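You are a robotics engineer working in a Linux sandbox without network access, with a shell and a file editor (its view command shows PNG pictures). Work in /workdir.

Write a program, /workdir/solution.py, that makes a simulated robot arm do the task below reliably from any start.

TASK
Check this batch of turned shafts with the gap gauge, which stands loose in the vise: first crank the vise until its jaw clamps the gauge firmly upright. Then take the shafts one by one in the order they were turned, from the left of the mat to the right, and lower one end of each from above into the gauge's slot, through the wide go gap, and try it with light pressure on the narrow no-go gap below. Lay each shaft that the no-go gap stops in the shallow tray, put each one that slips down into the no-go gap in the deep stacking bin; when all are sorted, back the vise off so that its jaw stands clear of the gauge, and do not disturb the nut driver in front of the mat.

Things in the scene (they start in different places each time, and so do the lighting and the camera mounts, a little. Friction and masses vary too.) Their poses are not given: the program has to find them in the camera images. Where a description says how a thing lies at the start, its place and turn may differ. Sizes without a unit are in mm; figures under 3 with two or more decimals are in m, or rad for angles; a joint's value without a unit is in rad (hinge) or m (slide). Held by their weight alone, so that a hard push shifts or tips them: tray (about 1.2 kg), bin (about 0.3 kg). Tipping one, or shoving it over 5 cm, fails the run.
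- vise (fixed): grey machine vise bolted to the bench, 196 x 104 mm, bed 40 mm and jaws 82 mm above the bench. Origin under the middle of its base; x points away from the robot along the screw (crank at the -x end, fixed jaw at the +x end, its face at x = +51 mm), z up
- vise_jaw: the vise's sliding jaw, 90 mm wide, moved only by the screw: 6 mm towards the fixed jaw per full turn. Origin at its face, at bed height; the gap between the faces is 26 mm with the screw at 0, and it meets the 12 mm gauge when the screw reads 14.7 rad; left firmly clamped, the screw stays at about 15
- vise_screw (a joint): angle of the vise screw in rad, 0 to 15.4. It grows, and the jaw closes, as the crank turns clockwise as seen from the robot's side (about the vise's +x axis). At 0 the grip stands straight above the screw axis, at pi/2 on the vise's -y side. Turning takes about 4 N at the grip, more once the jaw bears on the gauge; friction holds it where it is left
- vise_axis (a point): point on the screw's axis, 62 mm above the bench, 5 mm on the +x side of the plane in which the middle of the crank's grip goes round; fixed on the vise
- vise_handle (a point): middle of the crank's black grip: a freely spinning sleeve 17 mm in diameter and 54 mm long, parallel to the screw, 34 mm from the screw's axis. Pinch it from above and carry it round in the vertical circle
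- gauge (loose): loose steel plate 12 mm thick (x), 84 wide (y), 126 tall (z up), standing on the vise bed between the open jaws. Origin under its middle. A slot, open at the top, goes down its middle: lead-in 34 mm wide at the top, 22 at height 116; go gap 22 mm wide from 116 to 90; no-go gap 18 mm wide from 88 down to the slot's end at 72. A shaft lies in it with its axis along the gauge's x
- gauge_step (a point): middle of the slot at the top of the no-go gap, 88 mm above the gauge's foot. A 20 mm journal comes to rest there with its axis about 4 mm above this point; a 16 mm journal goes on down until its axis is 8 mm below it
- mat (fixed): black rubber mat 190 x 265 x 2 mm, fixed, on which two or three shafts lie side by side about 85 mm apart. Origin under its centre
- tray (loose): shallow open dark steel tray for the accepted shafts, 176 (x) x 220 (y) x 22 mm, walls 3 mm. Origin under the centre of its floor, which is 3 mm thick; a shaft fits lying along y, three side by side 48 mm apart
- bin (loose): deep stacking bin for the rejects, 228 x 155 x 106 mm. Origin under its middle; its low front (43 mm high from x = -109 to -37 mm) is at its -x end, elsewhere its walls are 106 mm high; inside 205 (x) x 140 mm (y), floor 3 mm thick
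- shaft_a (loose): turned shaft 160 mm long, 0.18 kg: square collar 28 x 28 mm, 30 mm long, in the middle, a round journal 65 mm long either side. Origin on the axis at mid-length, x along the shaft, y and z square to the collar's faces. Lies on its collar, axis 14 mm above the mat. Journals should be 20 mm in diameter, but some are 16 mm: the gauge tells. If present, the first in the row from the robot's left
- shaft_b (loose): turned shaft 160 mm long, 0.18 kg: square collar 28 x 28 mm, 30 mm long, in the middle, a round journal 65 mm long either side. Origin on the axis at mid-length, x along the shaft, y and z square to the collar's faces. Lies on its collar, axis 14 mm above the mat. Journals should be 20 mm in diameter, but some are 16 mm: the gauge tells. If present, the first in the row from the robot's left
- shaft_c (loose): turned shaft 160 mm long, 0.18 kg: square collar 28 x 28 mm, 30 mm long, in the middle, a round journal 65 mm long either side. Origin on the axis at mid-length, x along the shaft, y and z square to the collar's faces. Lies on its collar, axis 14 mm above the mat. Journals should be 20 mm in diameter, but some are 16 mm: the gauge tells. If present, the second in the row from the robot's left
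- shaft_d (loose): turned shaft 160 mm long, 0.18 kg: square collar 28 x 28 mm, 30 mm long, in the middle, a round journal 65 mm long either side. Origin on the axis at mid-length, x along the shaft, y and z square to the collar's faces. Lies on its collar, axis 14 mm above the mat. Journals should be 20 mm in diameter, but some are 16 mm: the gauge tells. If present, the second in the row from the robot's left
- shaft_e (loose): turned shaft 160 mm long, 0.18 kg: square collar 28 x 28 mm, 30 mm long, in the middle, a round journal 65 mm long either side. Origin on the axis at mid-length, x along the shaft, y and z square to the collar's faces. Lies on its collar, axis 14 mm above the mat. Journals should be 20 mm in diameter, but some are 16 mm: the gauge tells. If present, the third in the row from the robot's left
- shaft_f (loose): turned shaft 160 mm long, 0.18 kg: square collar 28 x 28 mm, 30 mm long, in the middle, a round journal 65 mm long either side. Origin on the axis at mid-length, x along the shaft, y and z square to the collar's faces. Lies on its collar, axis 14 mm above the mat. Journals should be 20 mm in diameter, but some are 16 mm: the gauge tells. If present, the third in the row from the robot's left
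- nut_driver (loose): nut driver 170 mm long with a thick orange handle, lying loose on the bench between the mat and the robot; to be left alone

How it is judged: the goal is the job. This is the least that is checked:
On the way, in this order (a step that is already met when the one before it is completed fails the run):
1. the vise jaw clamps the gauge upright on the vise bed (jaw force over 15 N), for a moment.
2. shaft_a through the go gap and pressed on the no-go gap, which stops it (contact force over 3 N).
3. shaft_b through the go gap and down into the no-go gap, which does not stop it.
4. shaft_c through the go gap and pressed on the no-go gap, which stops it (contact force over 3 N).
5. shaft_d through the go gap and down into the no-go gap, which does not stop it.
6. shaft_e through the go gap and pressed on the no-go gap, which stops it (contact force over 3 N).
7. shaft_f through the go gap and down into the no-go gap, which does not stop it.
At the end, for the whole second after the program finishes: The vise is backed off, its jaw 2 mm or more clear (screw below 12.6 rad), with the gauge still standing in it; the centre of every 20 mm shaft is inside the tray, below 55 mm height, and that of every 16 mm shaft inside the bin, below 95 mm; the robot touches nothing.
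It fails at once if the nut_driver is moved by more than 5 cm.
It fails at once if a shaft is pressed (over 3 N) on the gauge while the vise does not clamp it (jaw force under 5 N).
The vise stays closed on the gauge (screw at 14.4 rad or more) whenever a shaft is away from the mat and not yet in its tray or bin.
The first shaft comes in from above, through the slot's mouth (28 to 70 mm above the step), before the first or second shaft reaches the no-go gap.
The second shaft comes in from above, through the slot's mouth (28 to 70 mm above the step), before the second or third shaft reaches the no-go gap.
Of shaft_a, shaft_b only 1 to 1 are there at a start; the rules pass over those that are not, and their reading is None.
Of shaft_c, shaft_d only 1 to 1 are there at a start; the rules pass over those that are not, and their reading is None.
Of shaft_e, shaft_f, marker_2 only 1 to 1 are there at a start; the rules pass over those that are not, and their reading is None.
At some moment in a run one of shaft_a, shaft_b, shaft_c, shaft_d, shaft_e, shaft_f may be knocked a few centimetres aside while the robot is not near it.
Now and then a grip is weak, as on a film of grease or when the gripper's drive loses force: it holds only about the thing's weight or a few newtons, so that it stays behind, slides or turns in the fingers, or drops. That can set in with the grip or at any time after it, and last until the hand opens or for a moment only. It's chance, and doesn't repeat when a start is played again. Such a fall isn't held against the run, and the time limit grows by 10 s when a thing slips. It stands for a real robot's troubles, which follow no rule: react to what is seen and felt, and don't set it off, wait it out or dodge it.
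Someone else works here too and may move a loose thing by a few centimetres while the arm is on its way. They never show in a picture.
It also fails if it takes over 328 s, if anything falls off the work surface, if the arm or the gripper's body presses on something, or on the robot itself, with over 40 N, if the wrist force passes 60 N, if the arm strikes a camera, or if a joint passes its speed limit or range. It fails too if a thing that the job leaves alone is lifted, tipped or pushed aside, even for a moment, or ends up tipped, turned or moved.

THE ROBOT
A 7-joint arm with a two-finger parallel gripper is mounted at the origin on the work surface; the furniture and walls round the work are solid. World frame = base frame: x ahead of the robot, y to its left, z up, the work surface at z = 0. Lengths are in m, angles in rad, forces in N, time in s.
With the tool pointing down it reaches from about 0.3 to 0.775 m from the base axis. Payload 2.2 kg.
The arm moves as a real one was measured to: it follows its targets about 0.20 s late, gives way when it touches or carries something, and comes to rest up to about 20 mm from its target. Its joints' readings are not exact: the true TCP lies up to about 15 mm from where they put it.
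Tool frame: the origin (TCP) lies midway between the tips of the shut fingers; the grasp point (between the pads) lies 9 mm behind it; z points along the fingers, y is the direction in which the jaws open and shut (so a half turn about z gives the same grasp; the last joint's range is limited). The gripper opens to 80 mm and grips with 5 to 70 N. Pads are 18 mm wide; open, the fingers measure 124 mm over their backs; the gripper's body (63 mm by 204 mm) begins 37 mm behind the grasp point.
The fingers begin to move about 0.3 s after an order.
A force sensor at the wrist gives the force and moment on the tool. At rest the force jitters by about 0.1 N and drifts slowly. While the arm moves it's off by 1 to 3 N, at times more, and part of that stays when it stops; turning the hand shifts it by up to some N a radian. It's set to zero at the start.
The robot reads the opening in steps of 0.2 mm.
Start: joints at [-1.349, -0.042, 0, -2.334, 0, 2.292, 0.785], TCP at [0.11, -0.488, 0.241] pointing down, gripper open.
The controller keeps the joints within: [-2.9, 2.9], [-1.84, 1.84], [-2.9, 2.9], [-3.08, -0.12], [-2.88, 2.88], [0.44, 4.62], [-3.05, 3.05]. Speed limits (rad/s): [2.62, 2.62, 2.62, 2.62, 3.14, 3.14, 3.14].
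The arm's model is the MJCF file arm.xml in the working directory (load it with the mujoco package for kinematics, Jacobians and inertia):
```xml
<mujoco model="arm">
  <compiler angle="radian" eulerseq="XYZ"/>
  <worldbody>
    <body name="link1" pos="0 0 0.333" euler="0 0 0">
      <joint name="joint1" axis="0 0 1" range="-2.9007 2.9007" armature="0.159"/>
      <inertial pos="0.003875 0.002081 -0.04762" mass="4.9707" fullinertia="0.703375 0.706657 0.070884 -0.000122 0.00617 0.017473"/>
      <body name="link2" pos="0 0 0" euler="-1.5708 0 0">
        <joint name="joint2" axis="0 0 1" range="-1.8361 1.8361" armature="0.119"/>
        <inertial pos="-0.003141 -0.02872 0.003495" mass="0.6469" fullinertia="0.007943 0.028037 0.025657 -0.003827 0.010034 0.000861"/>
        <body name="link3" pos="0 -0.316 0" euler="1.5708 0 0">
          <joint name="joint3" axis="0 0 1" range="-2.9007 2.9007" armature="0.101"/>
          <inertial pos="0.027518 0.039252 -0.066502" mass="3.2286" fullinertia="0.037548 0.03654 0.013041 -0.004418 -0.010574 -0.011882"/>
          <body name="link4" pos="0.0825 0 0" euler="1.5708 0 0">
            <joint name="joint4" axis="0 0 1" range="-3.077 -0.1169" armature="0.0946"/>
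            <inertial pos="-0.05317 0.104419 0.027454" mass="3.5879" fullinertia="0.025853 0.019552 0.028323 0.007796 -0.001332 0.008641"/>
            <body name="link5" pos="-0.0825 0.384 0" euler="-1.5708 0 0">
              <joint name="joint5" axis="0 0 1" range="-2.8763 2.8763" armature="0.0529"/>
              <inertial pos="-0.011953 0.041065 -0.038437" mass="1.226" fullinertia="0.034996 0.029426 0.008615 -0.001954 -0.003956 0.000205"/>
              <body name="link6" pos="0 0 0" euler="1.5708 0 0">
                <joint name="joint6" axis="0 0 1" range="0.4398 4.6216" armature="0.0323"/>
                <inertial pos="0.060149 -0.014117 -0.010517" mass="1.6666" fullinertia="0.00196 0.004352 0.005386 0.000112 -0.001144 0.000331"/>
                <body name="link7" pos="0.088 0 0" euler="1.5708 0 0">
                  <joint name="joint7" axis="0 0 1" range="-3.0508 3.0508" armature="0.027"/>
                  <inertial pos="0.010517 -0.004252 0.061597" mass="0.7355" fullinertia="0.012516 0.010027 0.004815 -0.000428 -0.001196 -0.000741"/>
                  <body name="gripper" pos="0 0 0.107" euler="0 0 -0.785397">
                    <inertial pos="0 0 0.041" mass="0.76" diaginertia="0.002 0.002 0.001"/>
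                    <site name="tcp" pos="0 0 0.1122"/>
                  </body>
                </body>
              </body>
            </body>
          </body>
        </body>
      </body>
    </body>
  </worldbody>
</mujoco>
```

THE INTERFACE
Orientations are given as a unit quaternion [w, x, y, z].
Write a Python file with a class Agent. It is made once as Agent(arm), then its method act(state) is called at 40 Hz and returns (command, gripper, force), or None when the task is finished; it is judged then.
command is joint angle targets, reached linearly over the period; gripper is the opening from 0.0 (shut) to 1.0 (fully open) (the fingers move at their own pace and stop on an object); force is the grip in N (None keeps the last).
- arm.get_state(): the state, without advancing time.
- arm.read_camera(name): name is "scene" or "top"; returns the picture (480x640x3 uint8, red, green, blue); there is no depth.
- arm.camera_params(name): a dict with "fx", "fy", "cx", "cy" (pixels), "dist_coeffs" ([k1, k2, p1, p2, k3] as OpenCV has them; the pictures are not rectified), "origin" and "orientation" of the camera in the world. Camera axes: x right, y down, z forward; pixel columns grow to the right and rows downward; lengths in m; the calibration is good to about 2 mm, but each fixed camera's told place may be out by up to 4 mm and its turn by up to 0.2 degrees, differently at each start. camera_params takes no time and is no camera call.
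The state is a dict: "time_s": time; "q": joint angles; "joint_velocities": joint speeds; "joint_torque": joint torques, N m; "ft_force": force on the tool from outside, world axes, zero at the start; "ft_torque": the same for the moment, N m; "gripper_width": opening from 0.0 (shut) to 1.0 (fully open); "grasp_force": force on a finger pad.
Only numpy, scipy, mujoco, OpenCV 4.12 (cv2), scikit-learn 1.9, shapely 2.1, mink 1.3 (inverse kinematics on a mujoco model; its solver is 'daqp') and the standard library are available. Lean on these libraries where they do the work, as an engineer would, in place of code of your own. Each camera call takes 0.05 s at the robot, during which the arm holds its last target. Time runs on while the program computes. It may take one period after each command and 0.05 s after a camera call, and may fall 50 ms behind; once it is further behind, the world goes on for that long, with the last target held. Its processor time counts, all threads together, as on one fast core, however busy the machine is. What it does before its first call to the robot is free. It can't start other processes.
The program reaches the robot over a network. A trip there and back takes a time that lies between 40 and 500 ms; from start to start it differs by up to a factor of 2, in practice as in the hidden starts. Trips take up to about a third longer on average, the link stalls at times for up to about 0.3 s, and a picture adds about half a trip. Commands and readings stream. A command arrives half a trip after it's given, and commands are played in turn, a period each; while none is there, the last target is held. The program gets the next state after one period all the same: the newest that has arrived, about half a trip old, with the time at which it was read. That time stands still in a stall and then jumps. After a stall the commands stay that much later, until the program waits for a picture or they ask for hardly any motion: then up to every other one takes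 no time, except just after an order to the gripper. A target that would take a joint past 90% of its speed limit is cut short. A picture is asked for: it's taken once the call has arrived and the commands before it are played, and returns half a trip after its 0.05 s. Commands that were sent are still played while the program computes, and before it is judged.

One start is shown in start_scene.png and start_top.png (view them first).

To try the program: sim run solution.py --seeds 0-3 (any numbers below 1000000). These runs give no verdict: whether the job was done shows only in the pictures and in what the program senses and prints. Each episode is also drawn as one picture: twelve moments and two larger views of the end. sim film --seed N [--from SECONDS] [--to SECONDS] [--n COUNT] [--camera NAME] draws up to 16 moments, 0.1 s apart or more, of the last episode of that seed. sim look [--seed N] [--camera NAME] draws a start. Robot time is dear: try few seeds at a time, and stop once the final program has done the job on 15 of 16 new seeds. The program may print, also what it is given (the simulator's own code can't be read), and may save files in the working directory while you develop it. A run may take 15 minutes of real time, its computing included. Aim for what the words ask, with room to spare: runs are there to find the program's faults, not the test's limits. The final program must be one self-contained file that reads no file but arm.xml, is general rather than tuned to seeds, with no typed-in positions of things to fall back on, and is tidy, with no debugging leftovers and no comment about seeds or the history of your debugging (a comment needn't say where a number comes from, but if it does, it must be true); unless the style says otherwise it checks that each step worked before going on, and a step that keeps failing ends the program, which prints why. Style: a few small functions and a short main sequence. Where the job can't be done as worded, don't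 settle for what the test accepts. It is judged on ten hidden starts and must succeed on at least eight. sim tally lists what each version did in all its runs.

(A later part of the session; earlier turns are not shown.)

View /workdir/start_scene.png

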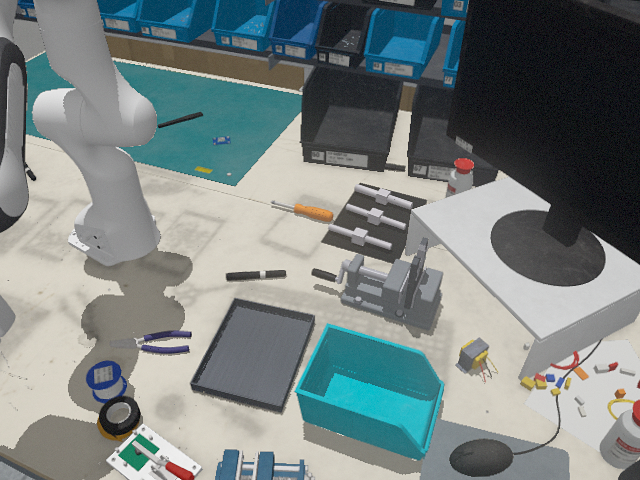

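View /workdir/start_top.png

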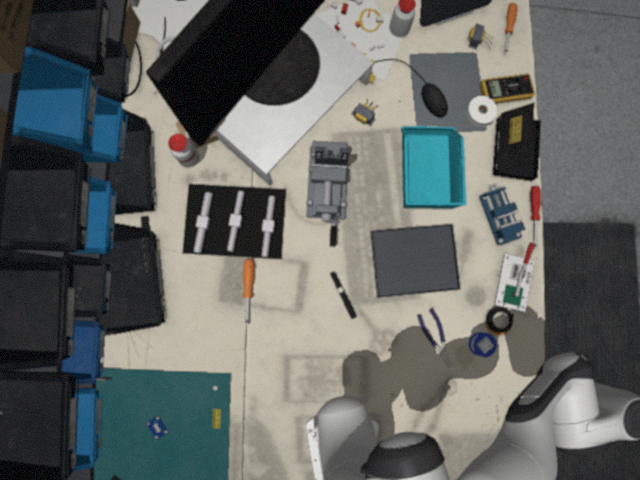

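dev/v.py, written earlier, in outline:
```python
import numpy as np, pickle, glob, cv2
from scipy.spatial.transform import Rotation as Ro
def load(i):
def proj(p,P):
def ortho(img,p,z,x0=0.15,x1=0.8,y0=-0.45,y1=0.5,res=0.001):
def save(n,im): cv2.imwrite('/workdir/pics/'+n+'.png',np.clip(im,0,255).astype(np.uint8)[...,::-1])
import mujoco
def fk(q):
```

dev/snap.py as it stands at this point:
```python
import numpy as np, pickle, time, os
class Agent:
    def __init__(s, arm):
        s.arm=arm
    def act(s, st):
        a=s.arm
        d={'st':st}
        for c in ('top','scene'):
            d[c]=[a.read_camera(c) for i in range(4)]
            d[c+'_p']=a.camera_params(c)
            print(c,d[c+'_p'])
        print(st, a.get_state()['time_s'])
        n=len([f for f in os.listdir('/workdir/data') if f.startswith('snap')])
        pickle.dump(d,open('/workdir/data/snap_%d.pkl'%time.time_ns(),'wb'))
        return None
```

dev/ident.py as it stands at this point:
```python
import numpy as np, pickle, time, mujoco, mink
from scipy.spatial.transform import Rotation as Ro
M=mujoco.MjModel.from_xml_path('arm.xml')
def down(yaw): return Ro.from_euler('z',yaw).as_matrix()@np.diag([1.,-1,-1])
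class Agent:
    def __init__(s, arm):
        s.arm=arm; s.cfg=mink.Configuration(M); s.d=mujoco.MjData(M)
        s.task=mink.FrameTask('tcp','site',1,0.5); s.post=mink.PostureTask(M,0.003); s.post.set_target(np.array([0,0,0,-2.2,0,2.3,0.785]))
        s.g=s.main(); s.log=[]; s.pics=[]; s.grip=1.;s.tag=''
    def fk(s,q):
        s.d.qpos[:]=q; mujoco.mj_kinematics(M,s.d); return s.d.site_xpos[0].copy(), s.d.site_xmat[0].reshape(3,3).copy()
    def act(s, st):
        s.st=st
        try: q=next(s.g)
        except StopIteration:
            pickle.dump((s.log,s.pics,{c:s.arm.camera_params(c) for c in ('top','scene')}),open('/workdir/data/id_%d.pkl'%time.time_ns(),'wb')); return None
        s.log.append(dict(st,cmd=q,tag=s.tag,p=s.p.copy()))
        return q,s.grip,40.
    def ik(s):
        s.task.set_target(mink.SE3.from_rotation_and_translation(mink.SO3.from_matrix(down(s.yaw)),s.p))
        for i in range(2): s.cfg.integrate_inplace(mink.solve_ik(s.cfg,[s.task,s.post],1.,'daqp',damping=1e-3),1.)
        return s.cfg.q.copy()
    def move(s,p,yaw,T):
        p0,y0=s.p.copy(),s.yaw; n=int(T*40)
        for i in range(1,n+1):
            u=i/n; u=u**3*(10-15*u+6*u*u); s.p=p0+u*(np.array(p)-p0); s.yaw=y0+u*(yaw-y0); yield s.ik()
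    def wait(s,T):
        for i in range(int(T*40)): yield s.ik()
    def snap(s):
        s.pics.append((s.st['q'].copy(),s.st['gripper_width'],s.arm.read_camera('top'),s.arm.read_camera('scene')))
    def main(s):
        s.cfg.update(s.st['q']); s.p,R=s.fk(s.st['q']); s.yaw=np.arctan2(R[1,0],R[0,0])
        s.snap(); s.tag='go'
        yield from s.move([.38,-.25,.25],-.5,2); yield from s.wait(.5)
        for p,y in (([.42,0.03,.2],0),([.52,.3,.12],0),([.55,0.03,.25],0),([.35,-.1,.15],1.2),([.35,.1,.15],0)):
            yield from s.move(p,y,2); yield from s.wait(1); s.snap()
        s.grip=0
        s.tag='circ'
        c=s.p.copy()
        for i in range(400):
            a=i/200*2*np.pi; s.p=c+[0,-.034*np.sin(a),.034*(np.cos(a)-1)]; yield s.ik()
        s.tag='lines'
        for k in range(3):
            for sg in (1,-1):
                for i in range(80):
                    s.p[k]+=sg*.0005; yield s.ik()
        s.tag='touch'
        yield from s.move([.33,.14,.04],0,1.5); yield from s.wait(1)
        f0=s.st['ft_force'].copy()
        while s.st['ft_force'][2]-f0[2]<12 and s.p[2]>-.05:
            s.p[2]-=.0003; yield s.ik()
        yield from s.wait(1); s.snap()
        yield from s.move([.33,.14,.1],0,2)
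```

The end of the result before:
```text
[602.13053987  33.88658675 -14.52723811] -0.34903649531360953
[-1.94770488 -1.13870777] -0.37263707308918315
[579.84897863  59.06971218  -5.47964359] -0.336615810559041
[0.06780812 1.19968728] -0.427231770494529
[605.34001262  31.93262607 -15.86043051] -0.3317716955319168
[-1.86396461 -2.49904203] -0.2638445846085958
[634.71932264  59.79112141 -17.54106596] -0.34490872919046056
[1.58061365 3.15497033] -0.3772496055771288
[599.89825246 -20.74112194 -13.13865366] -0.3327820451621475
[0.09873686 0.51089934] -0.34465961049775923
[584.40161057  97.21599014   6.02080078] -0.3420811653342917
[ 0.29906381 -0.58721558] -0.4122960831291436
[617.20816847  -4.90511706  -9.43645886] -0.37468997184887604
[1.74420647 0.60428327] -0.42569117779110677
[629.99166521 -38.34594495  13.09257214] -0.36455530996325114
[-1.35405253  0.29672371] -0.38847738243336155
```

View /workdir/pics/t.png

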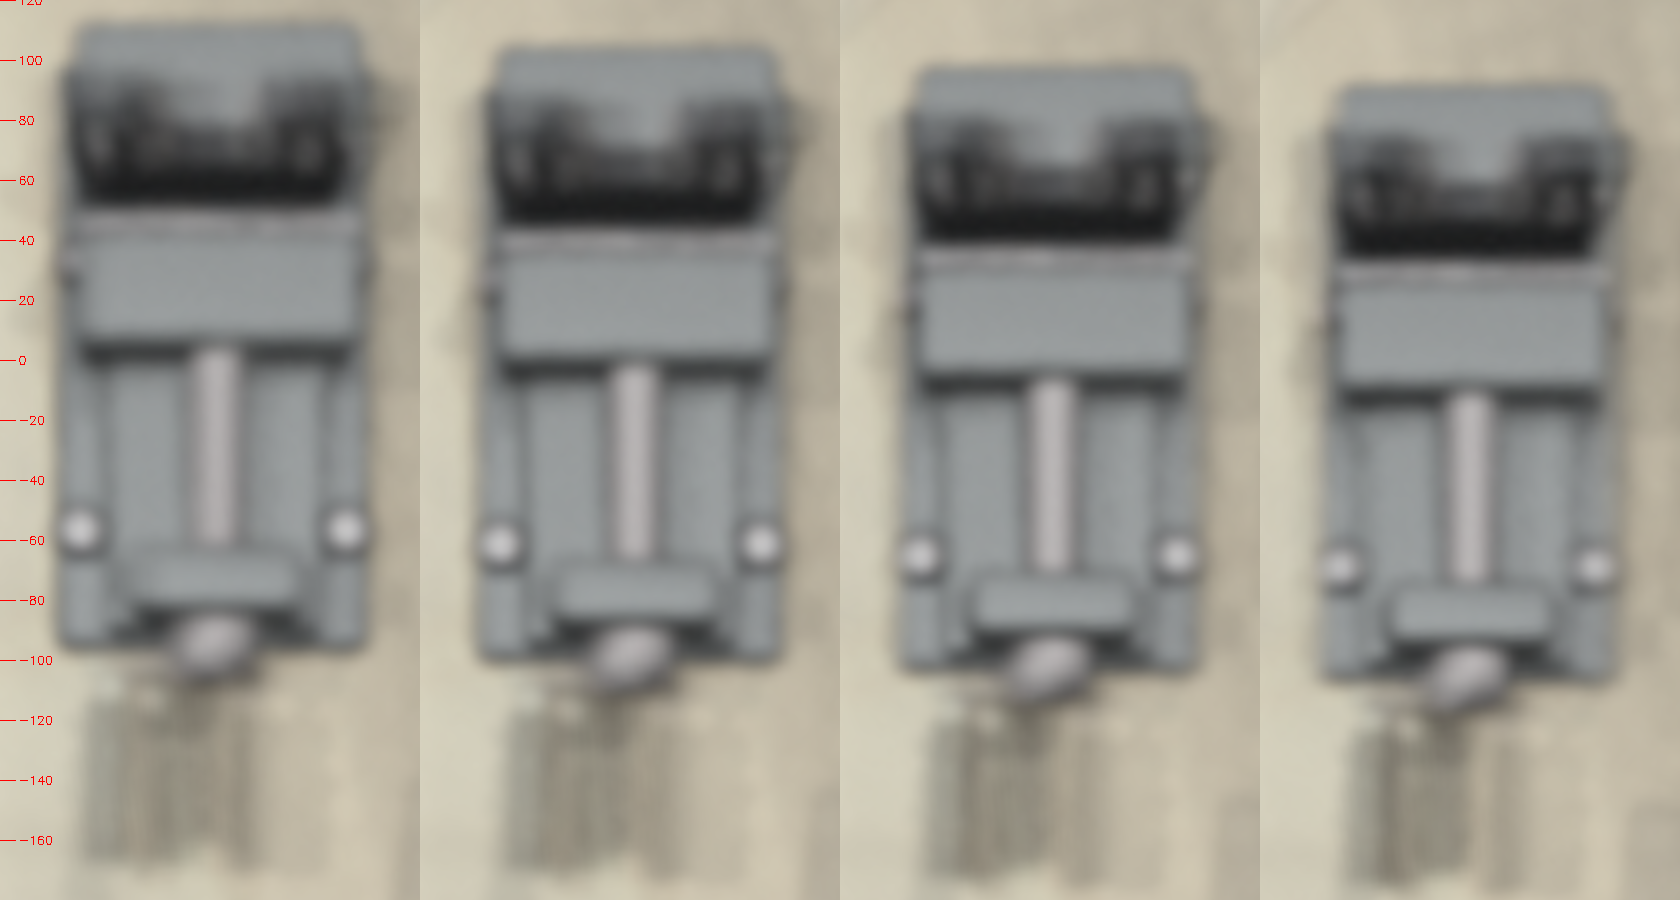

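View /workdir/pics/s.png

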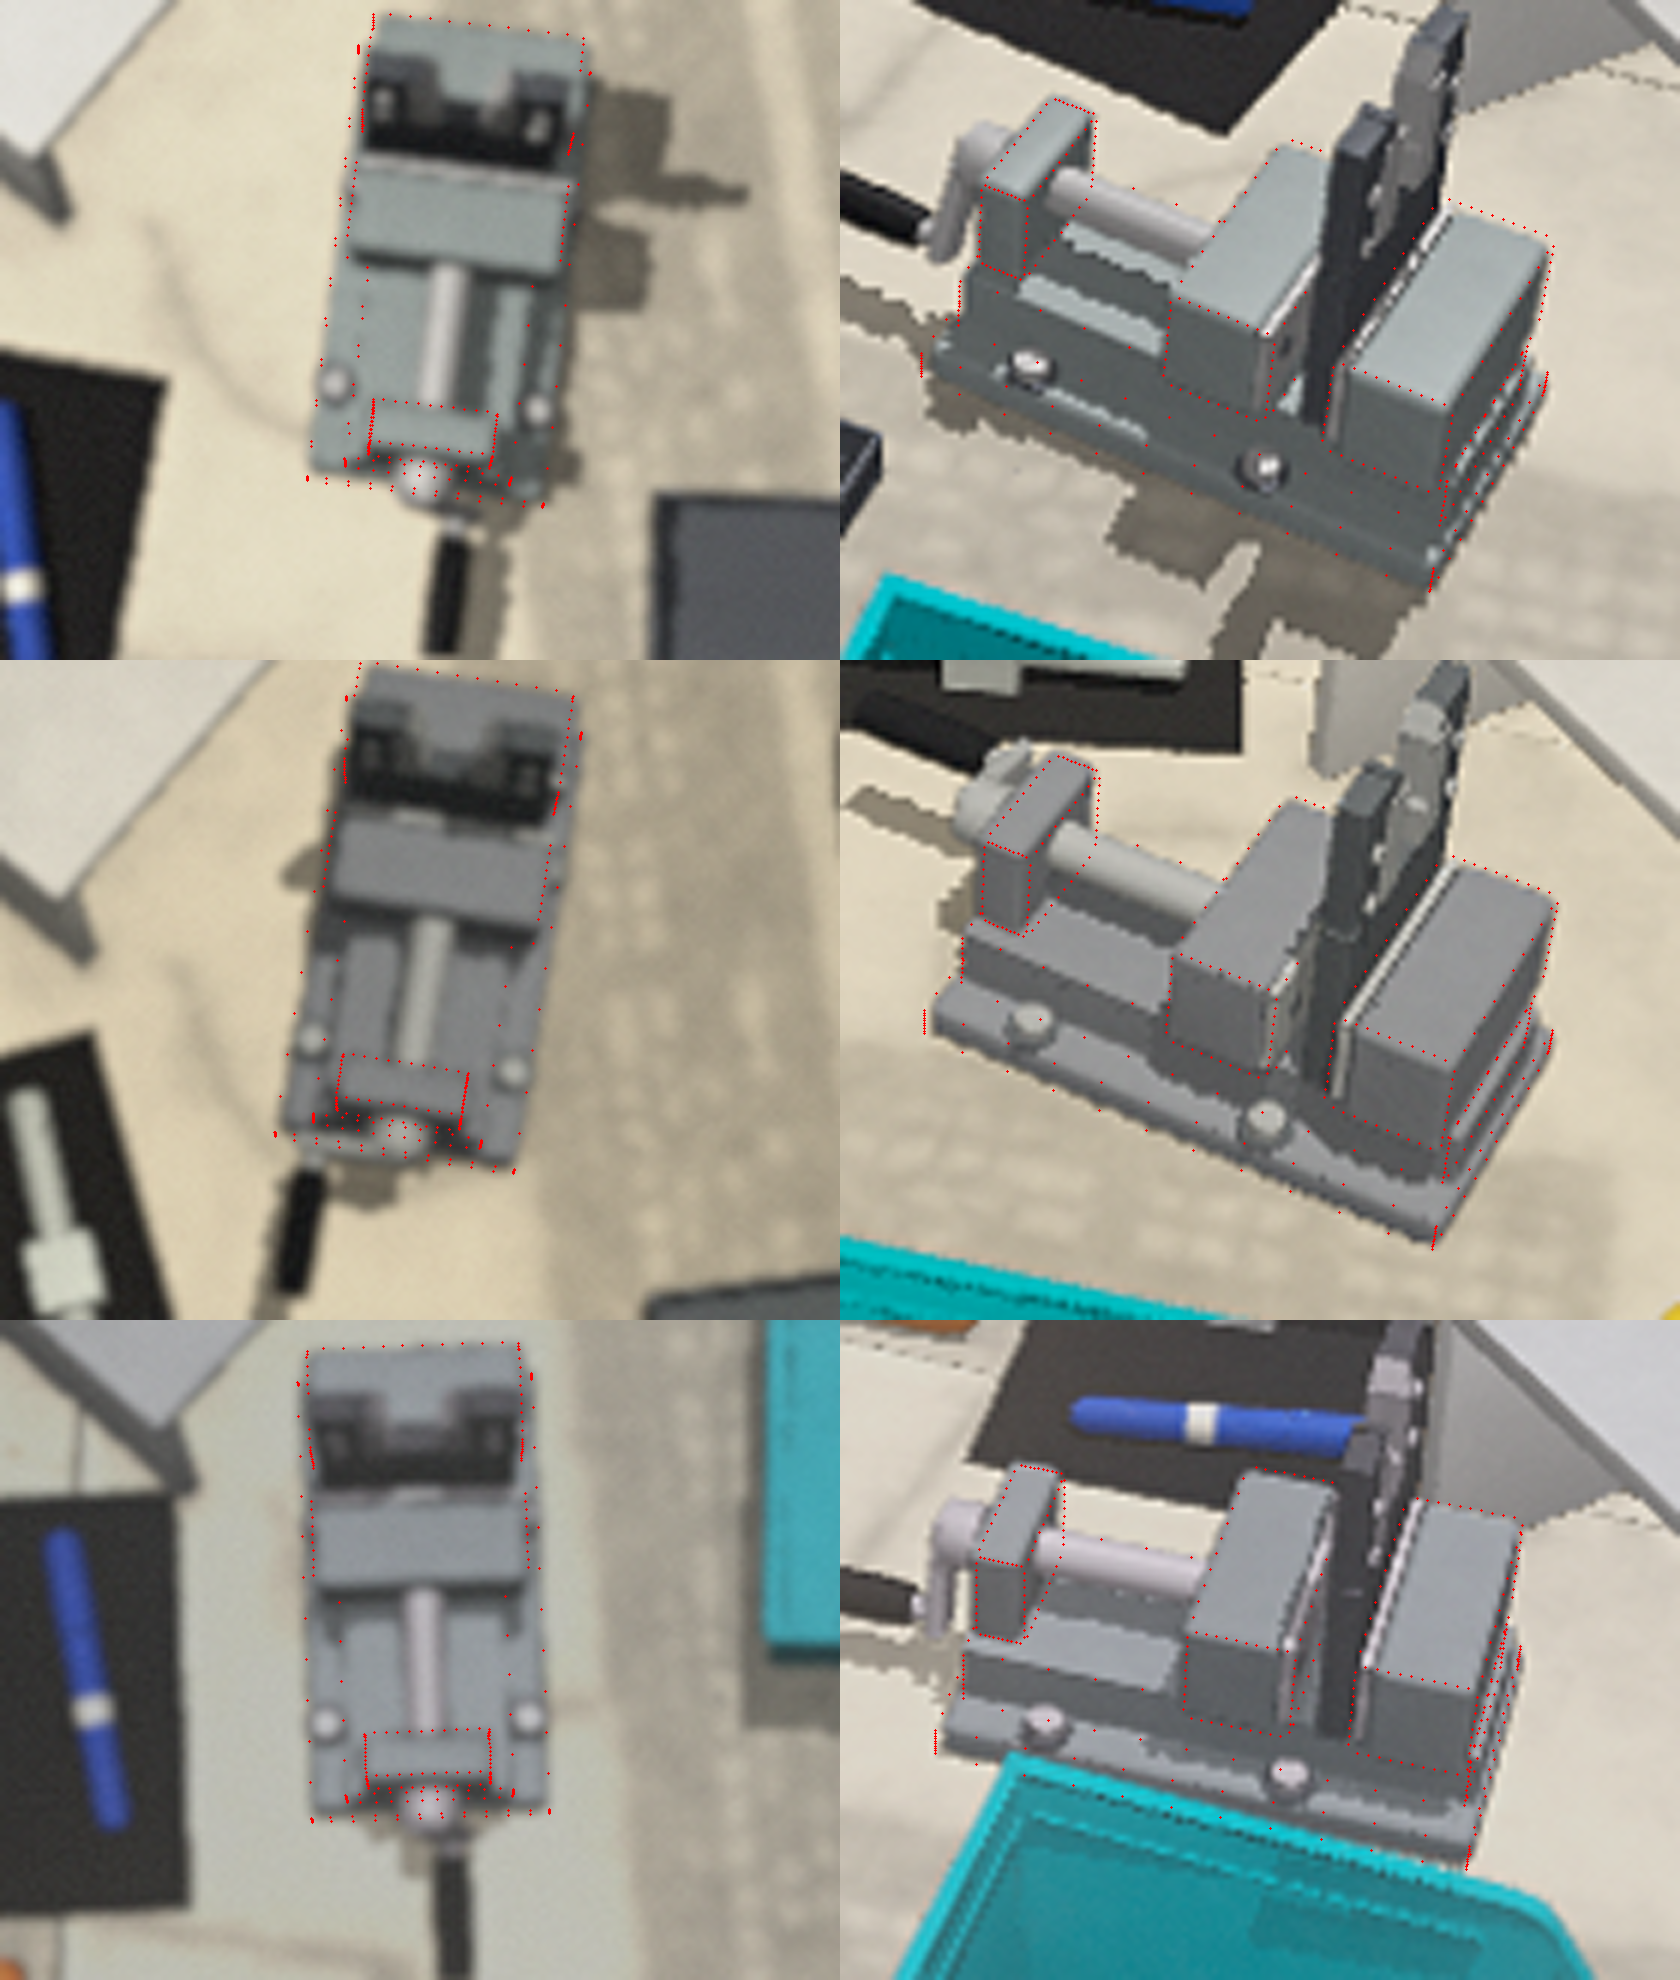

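```bash
cd /workdir; python - <<'E'
s=open('dev/ident.py').read()
s=s.replace("s.post=mink.PostureTask(M,0.003)","s.post=mink.PostureTask(M,np.array([0,0,.1,0,0,0,0]))")
i=s.index("        for p,y in ((")
s=s[:i]+'''        s.grip=0
        for p,y in (([.42,-0.0,.2],-1.1),([.36,.14,.08],-1.1),([.52,.3,.1],-1.3),([.5,.3,.1],0),([.5,.15,.22],-1.2),([.62,0.,.26],-1.2),([.65,-.2,.22],0),([.4,-.2,.12],-1.),([.4,-.2,.04],-1.)):
            yield from s.move(p,y,1.5); yield from s.wait(.9); s.snap()
        f0=s.st['ft_force'].copy()
        while s.st['ft_force'][2]-f0[2]<4 and s.p[2]>-.05:
            s.p[2]-=.0004; yield s.ik()
        yield from s.wait(.5); print(s.fk(s.st['q'])[0])
        s.grip=1
        yield from s.move([.4,-.2,.15],-1,1.5); yield from s.move([.36,.1,.1],-1.1,1.5);yield from s.wait(.9); s.snap()
        s.grip=0; yield from s.move([.34,.14,.04],0,1.5);yield from s.wait(.9)
        f0=s.st['ft_force'].copy()
        while s.st['ft_force'][2]-f0[2]<4 and s.p[2]>-.05:
            s.p[2]-=.0004; yield s.ik()
        yield from s.wait(.5); print(s.fk(s.st['q'])[0])
'''
s=s.replace("data/id_","data/cal_")
open('dev/cal.py','w').write(s)
E
sim run dev/cal.py --seeds 2,3; cd dev; python -c "
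from v import *
for n,f in enumerate(sorted(glob.glob('../data/cal*'))):
  L,P,C=pickle.load(open(f,'rb'))
  S=[]
  for q,w,a,b in P[1:]:
    p,R=fk(q);row=[]
    for im,c,pp in((a,'top',p-R[:,2]*.27),(b,'scene',p)):
        u,v=proj(C[c],pp); u0,v0=int(u)-35,int(v)-35
        im=cv2.resize(im[v0:v0+70,u0:u0+70],None,fx=6,fy=6,interpolation=cv2.INTER_CUBIC)
        for s in(-1,1):
            uv=(proj(C[c],pp+R[:,1]*s*w*.04)-[u0,v0]+.5)*6-.5; cv2.circle(im,tuple(uv.astype(int)),3,(255,0,0),-1)
        row.append(im)
    S.append(np.vstack(row))
  save('st'[n],np.vstack([np.hstack(S[i:i+5]) for i in (0,5)]))
"
```

View /workdir/pics/t.png

View /workdir/pics/s.png

```text
seed 2: ran (43.23 s, 0.07 s of it while the program computed)
  peaks (forces smoothed over 0.04 s; joint_speed as a share of its limit): {'wrist_N': 11.71, 'joint_speed': 0.58}; upsets: ['tray was moved 19 mm at 23.8 s']
  printed:
    [ 0.39484356 -0.19662907  0.0053785 ]
    [0.33412415 0.13775872 0.00189608]
seed 3: ran (42.9 s)
  peaks (forces smoothed over 0.04 s; joint_speed as a share of its limit): {'wrist_N': 11.76, 'joint_speed': 0.58}; upsets: ['tray was moved 25 mm at 1.8 s', 'shaft_c knocked at 32.3 s']
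  printed:
    [ 0.39388573 -0.19620661  0.00545933]
    [0.33417591 0.137644   0.00189666]
seed 2 drawn, picture: /workdir/pics/film_12_2.png
seed 3 drawn, picture: /workdir/pics/film_12_3.png
2 run
```

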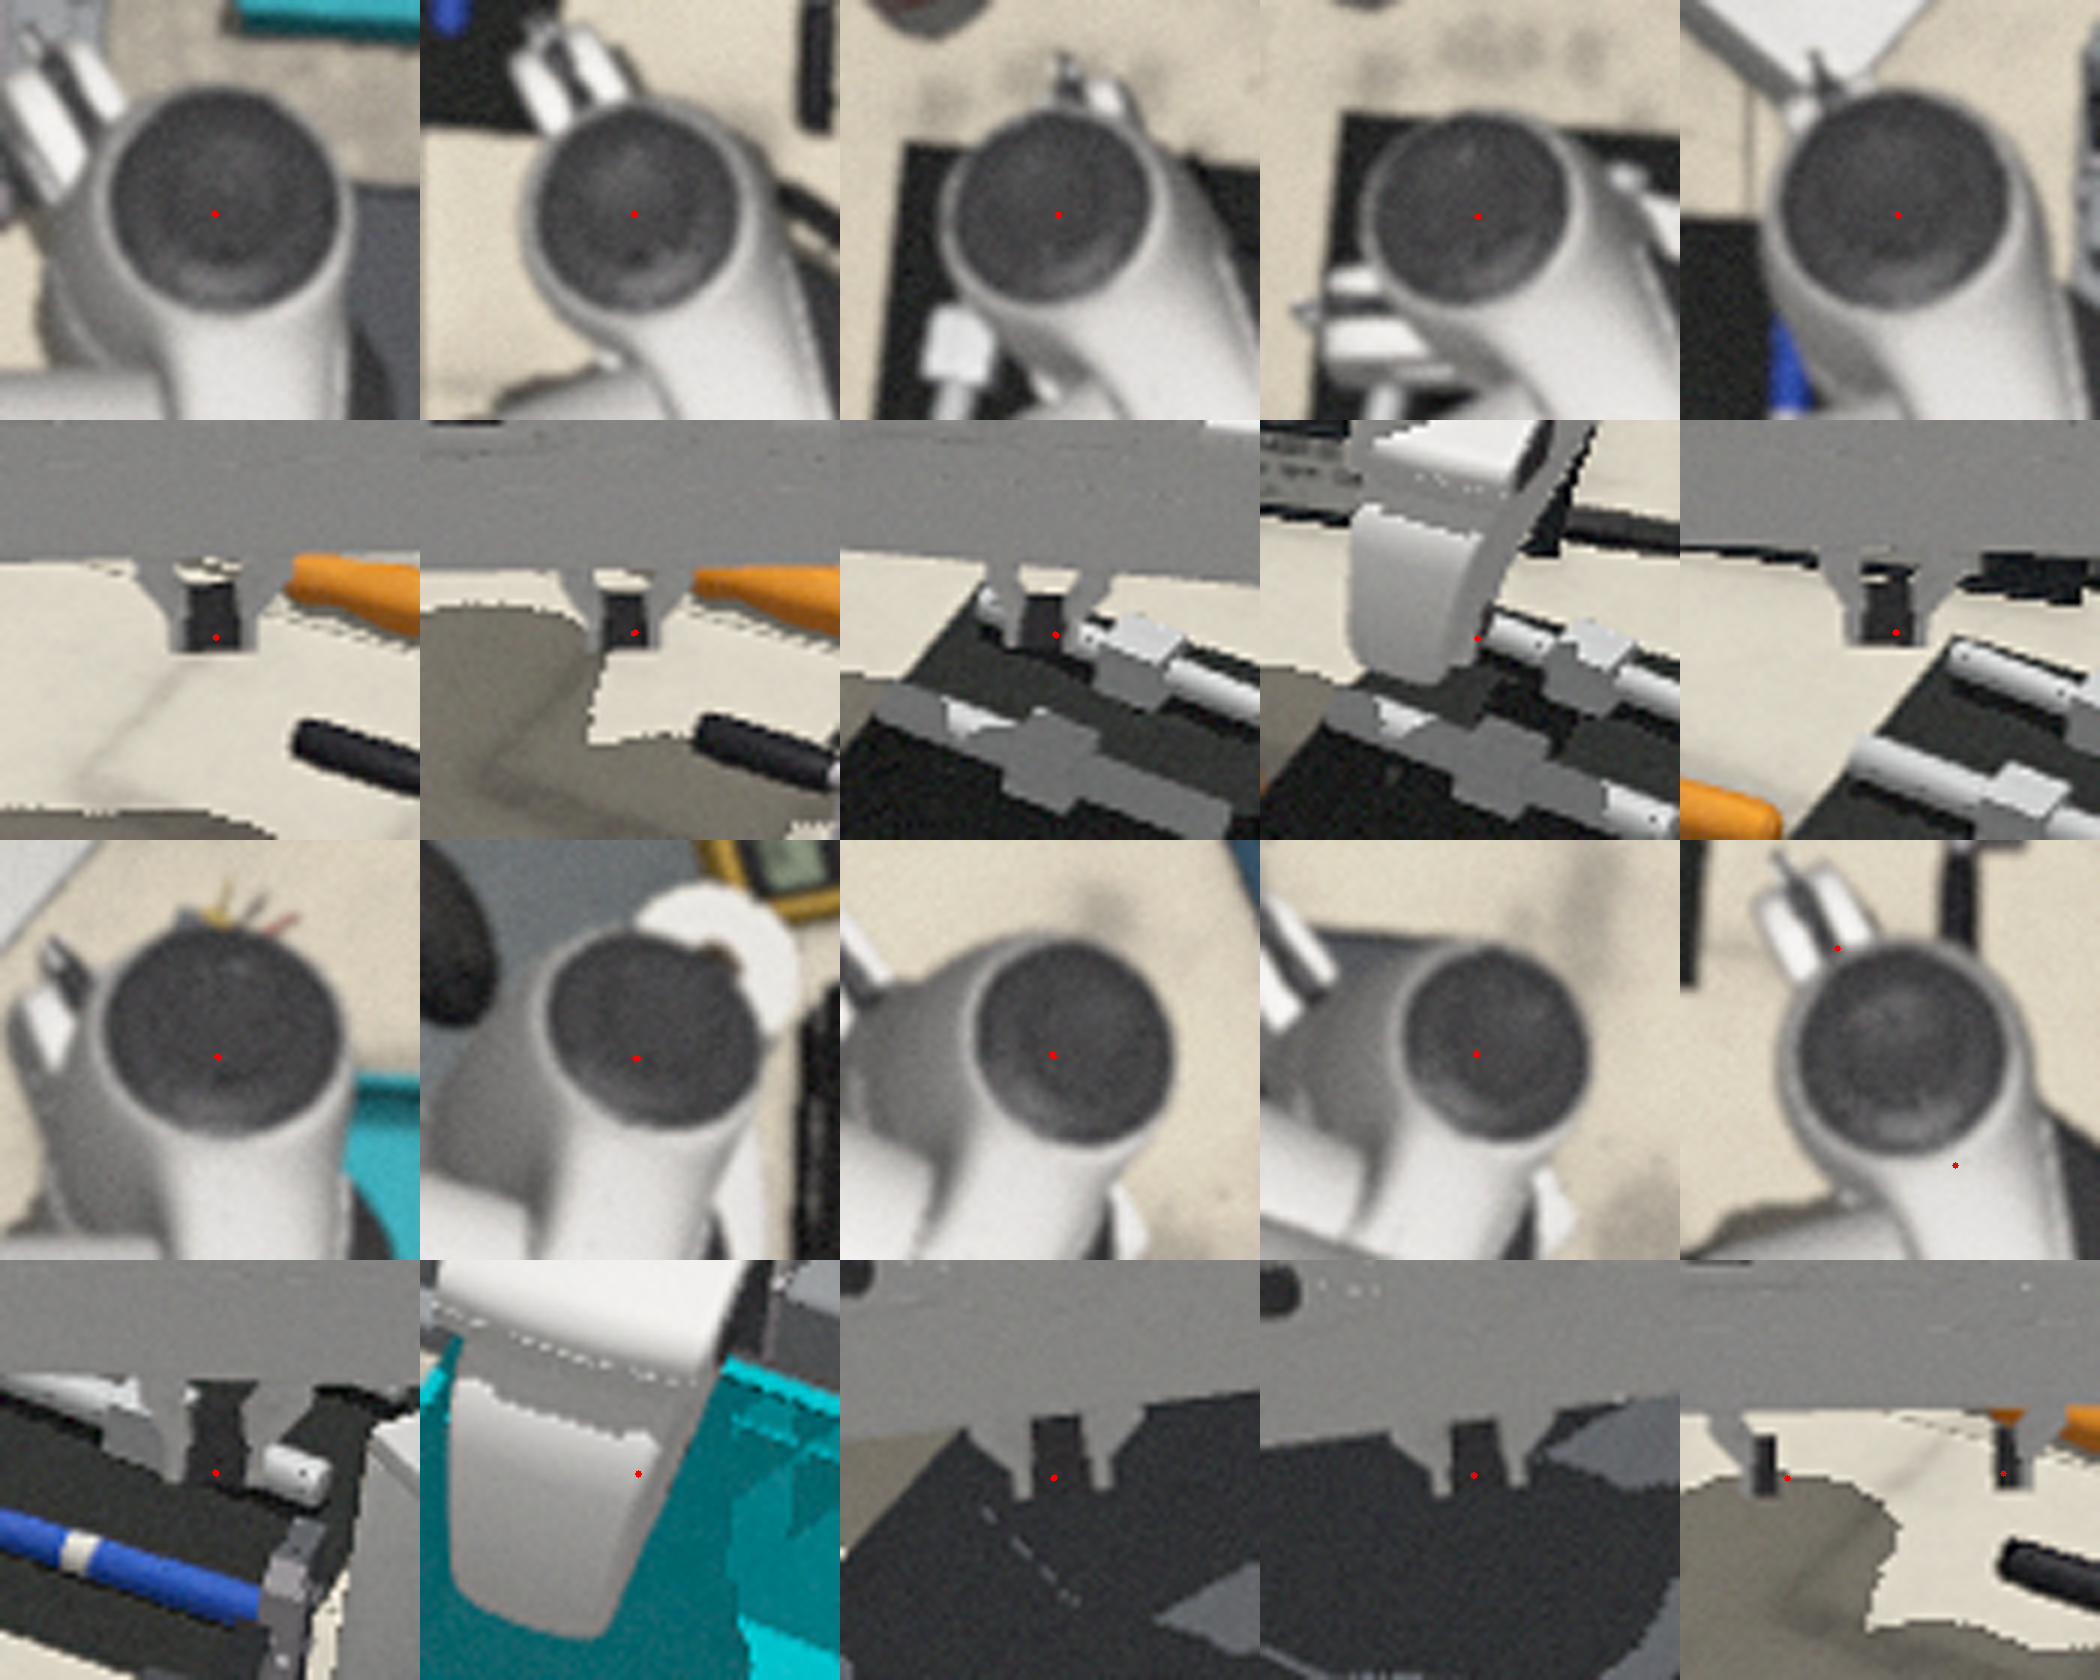

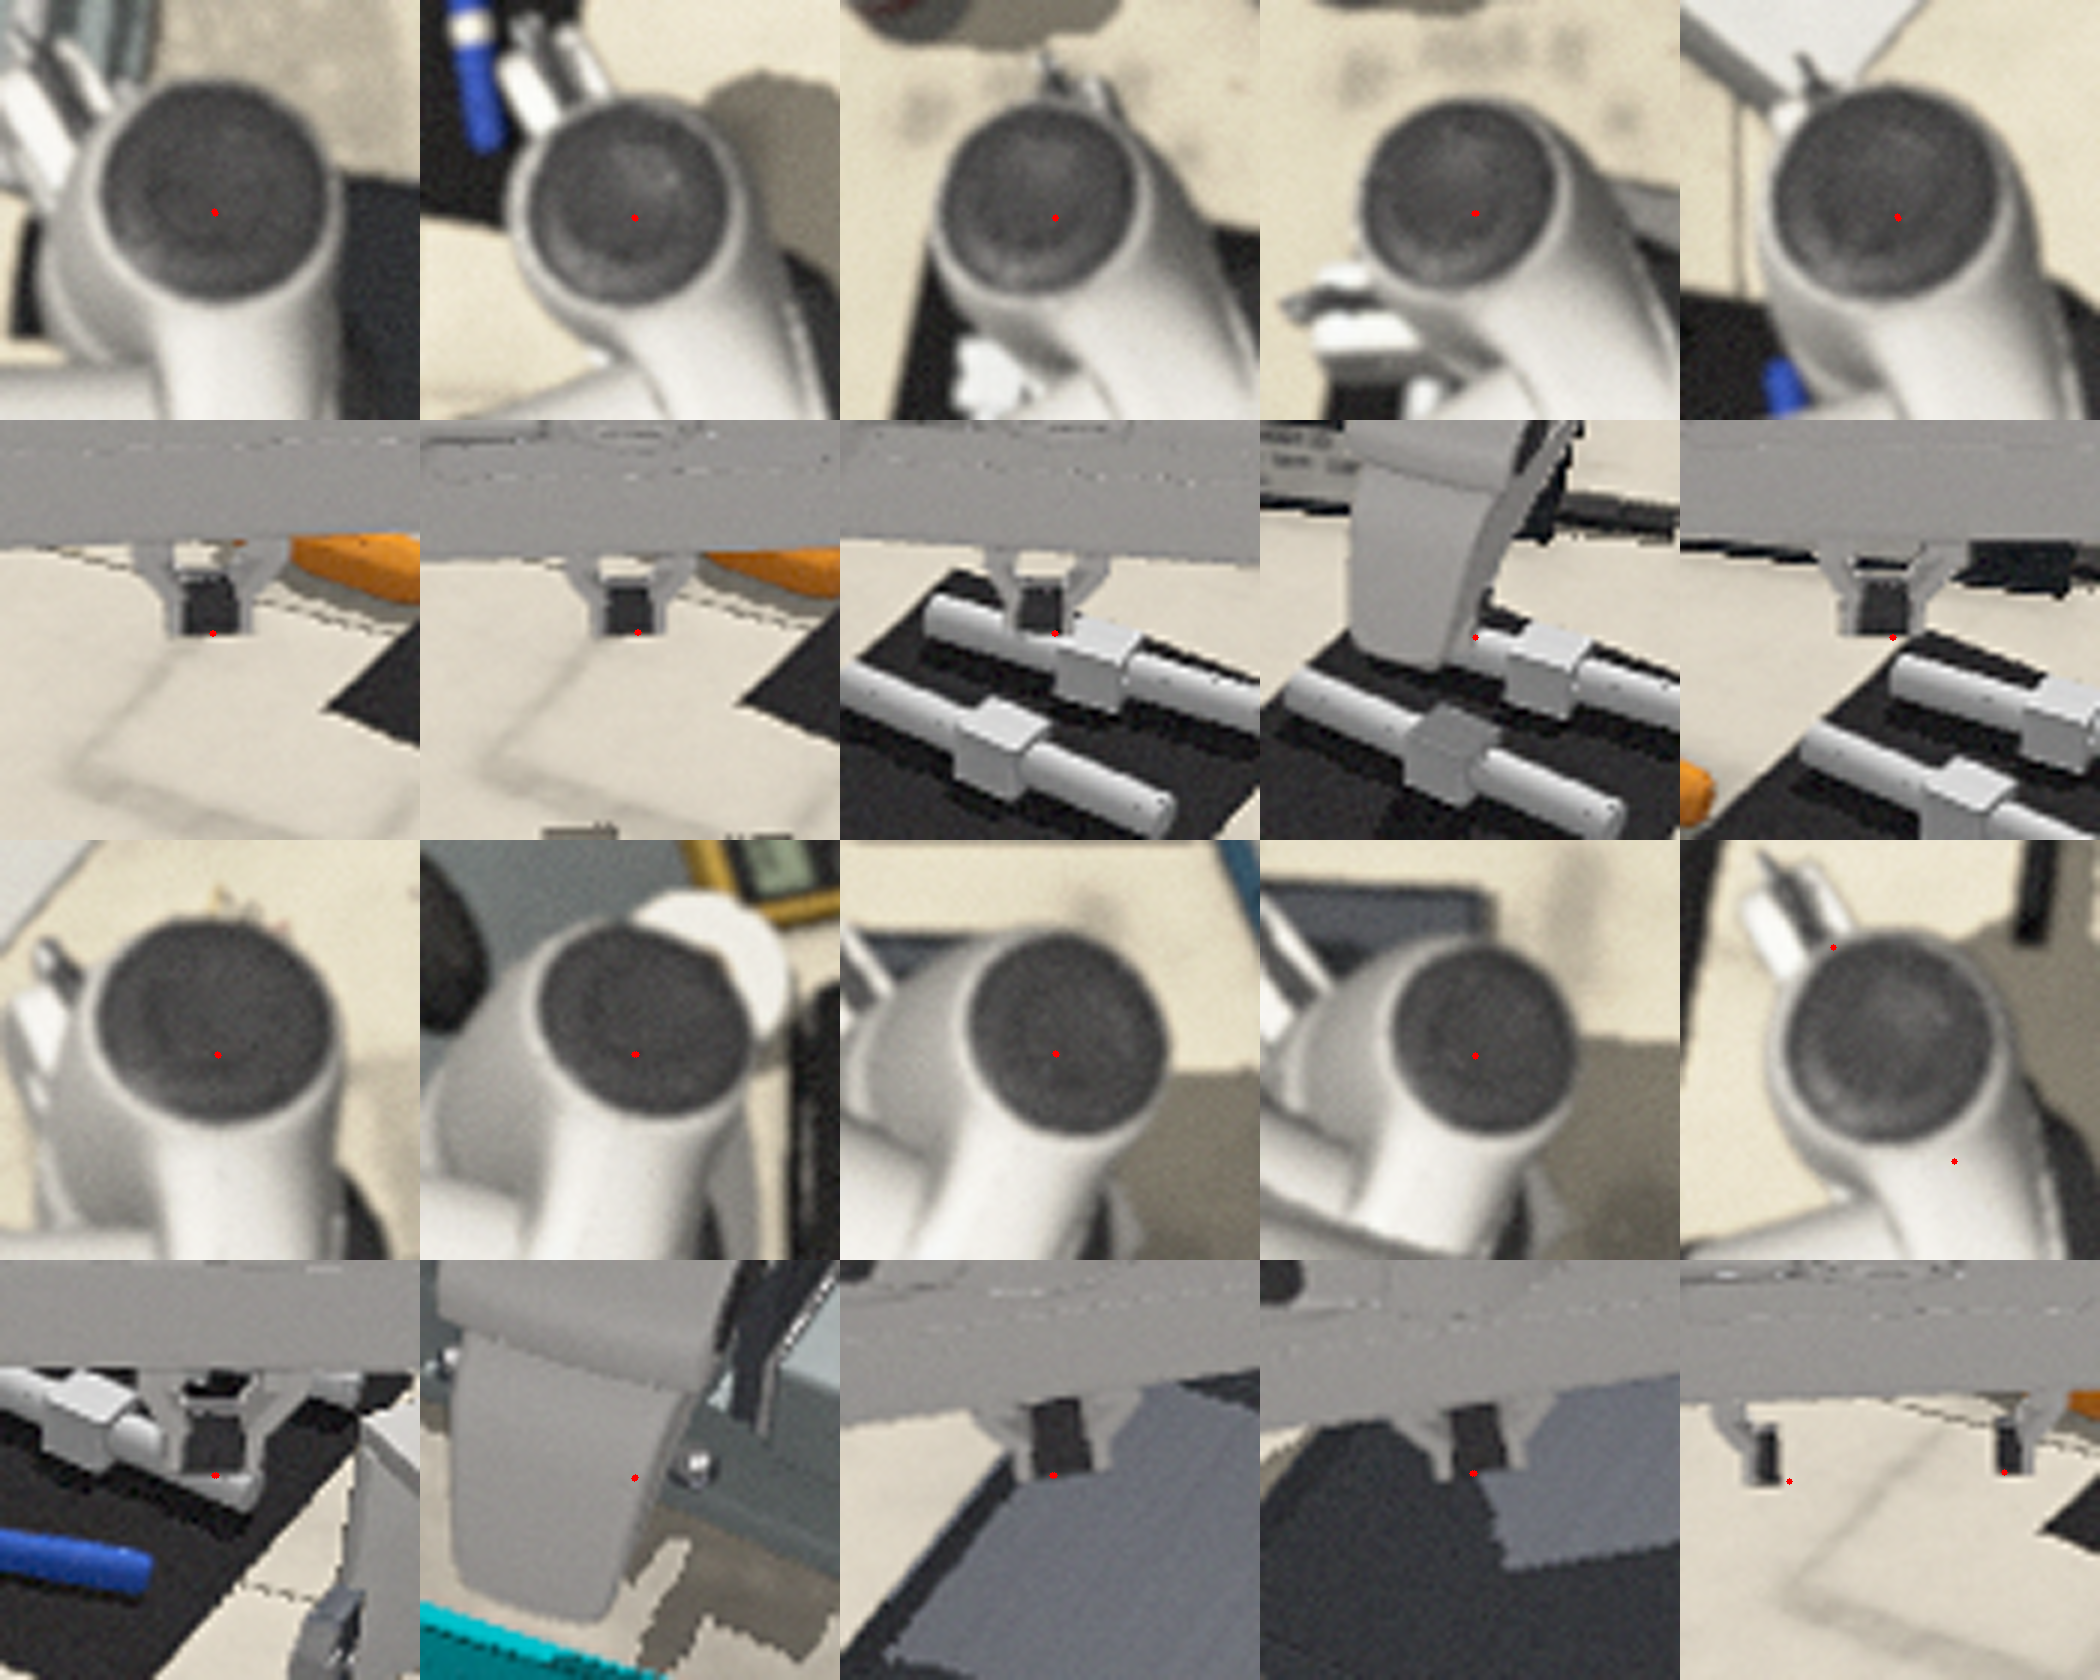

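```bash
cd /workdir; sed -i 's/range(4)/range(1)/; /print/d' dev/snap.py; sim run dev/snap.py --seeds 8-31 | tail -1; cd dev; python -c "
from v import *
T=[]
for i in range(8,32):
    d=load(i)
    T.append(ortho(d['top'][0],d['top_p'],0,x0=.22,y0=-.4,y1=.52,res=0.002))
save('t',np.vstack([np.hstack(T[i:i+4]) for i in range(0,24,4)]))
"
```

View /workdir/pics/t.png

```text
24 run
```

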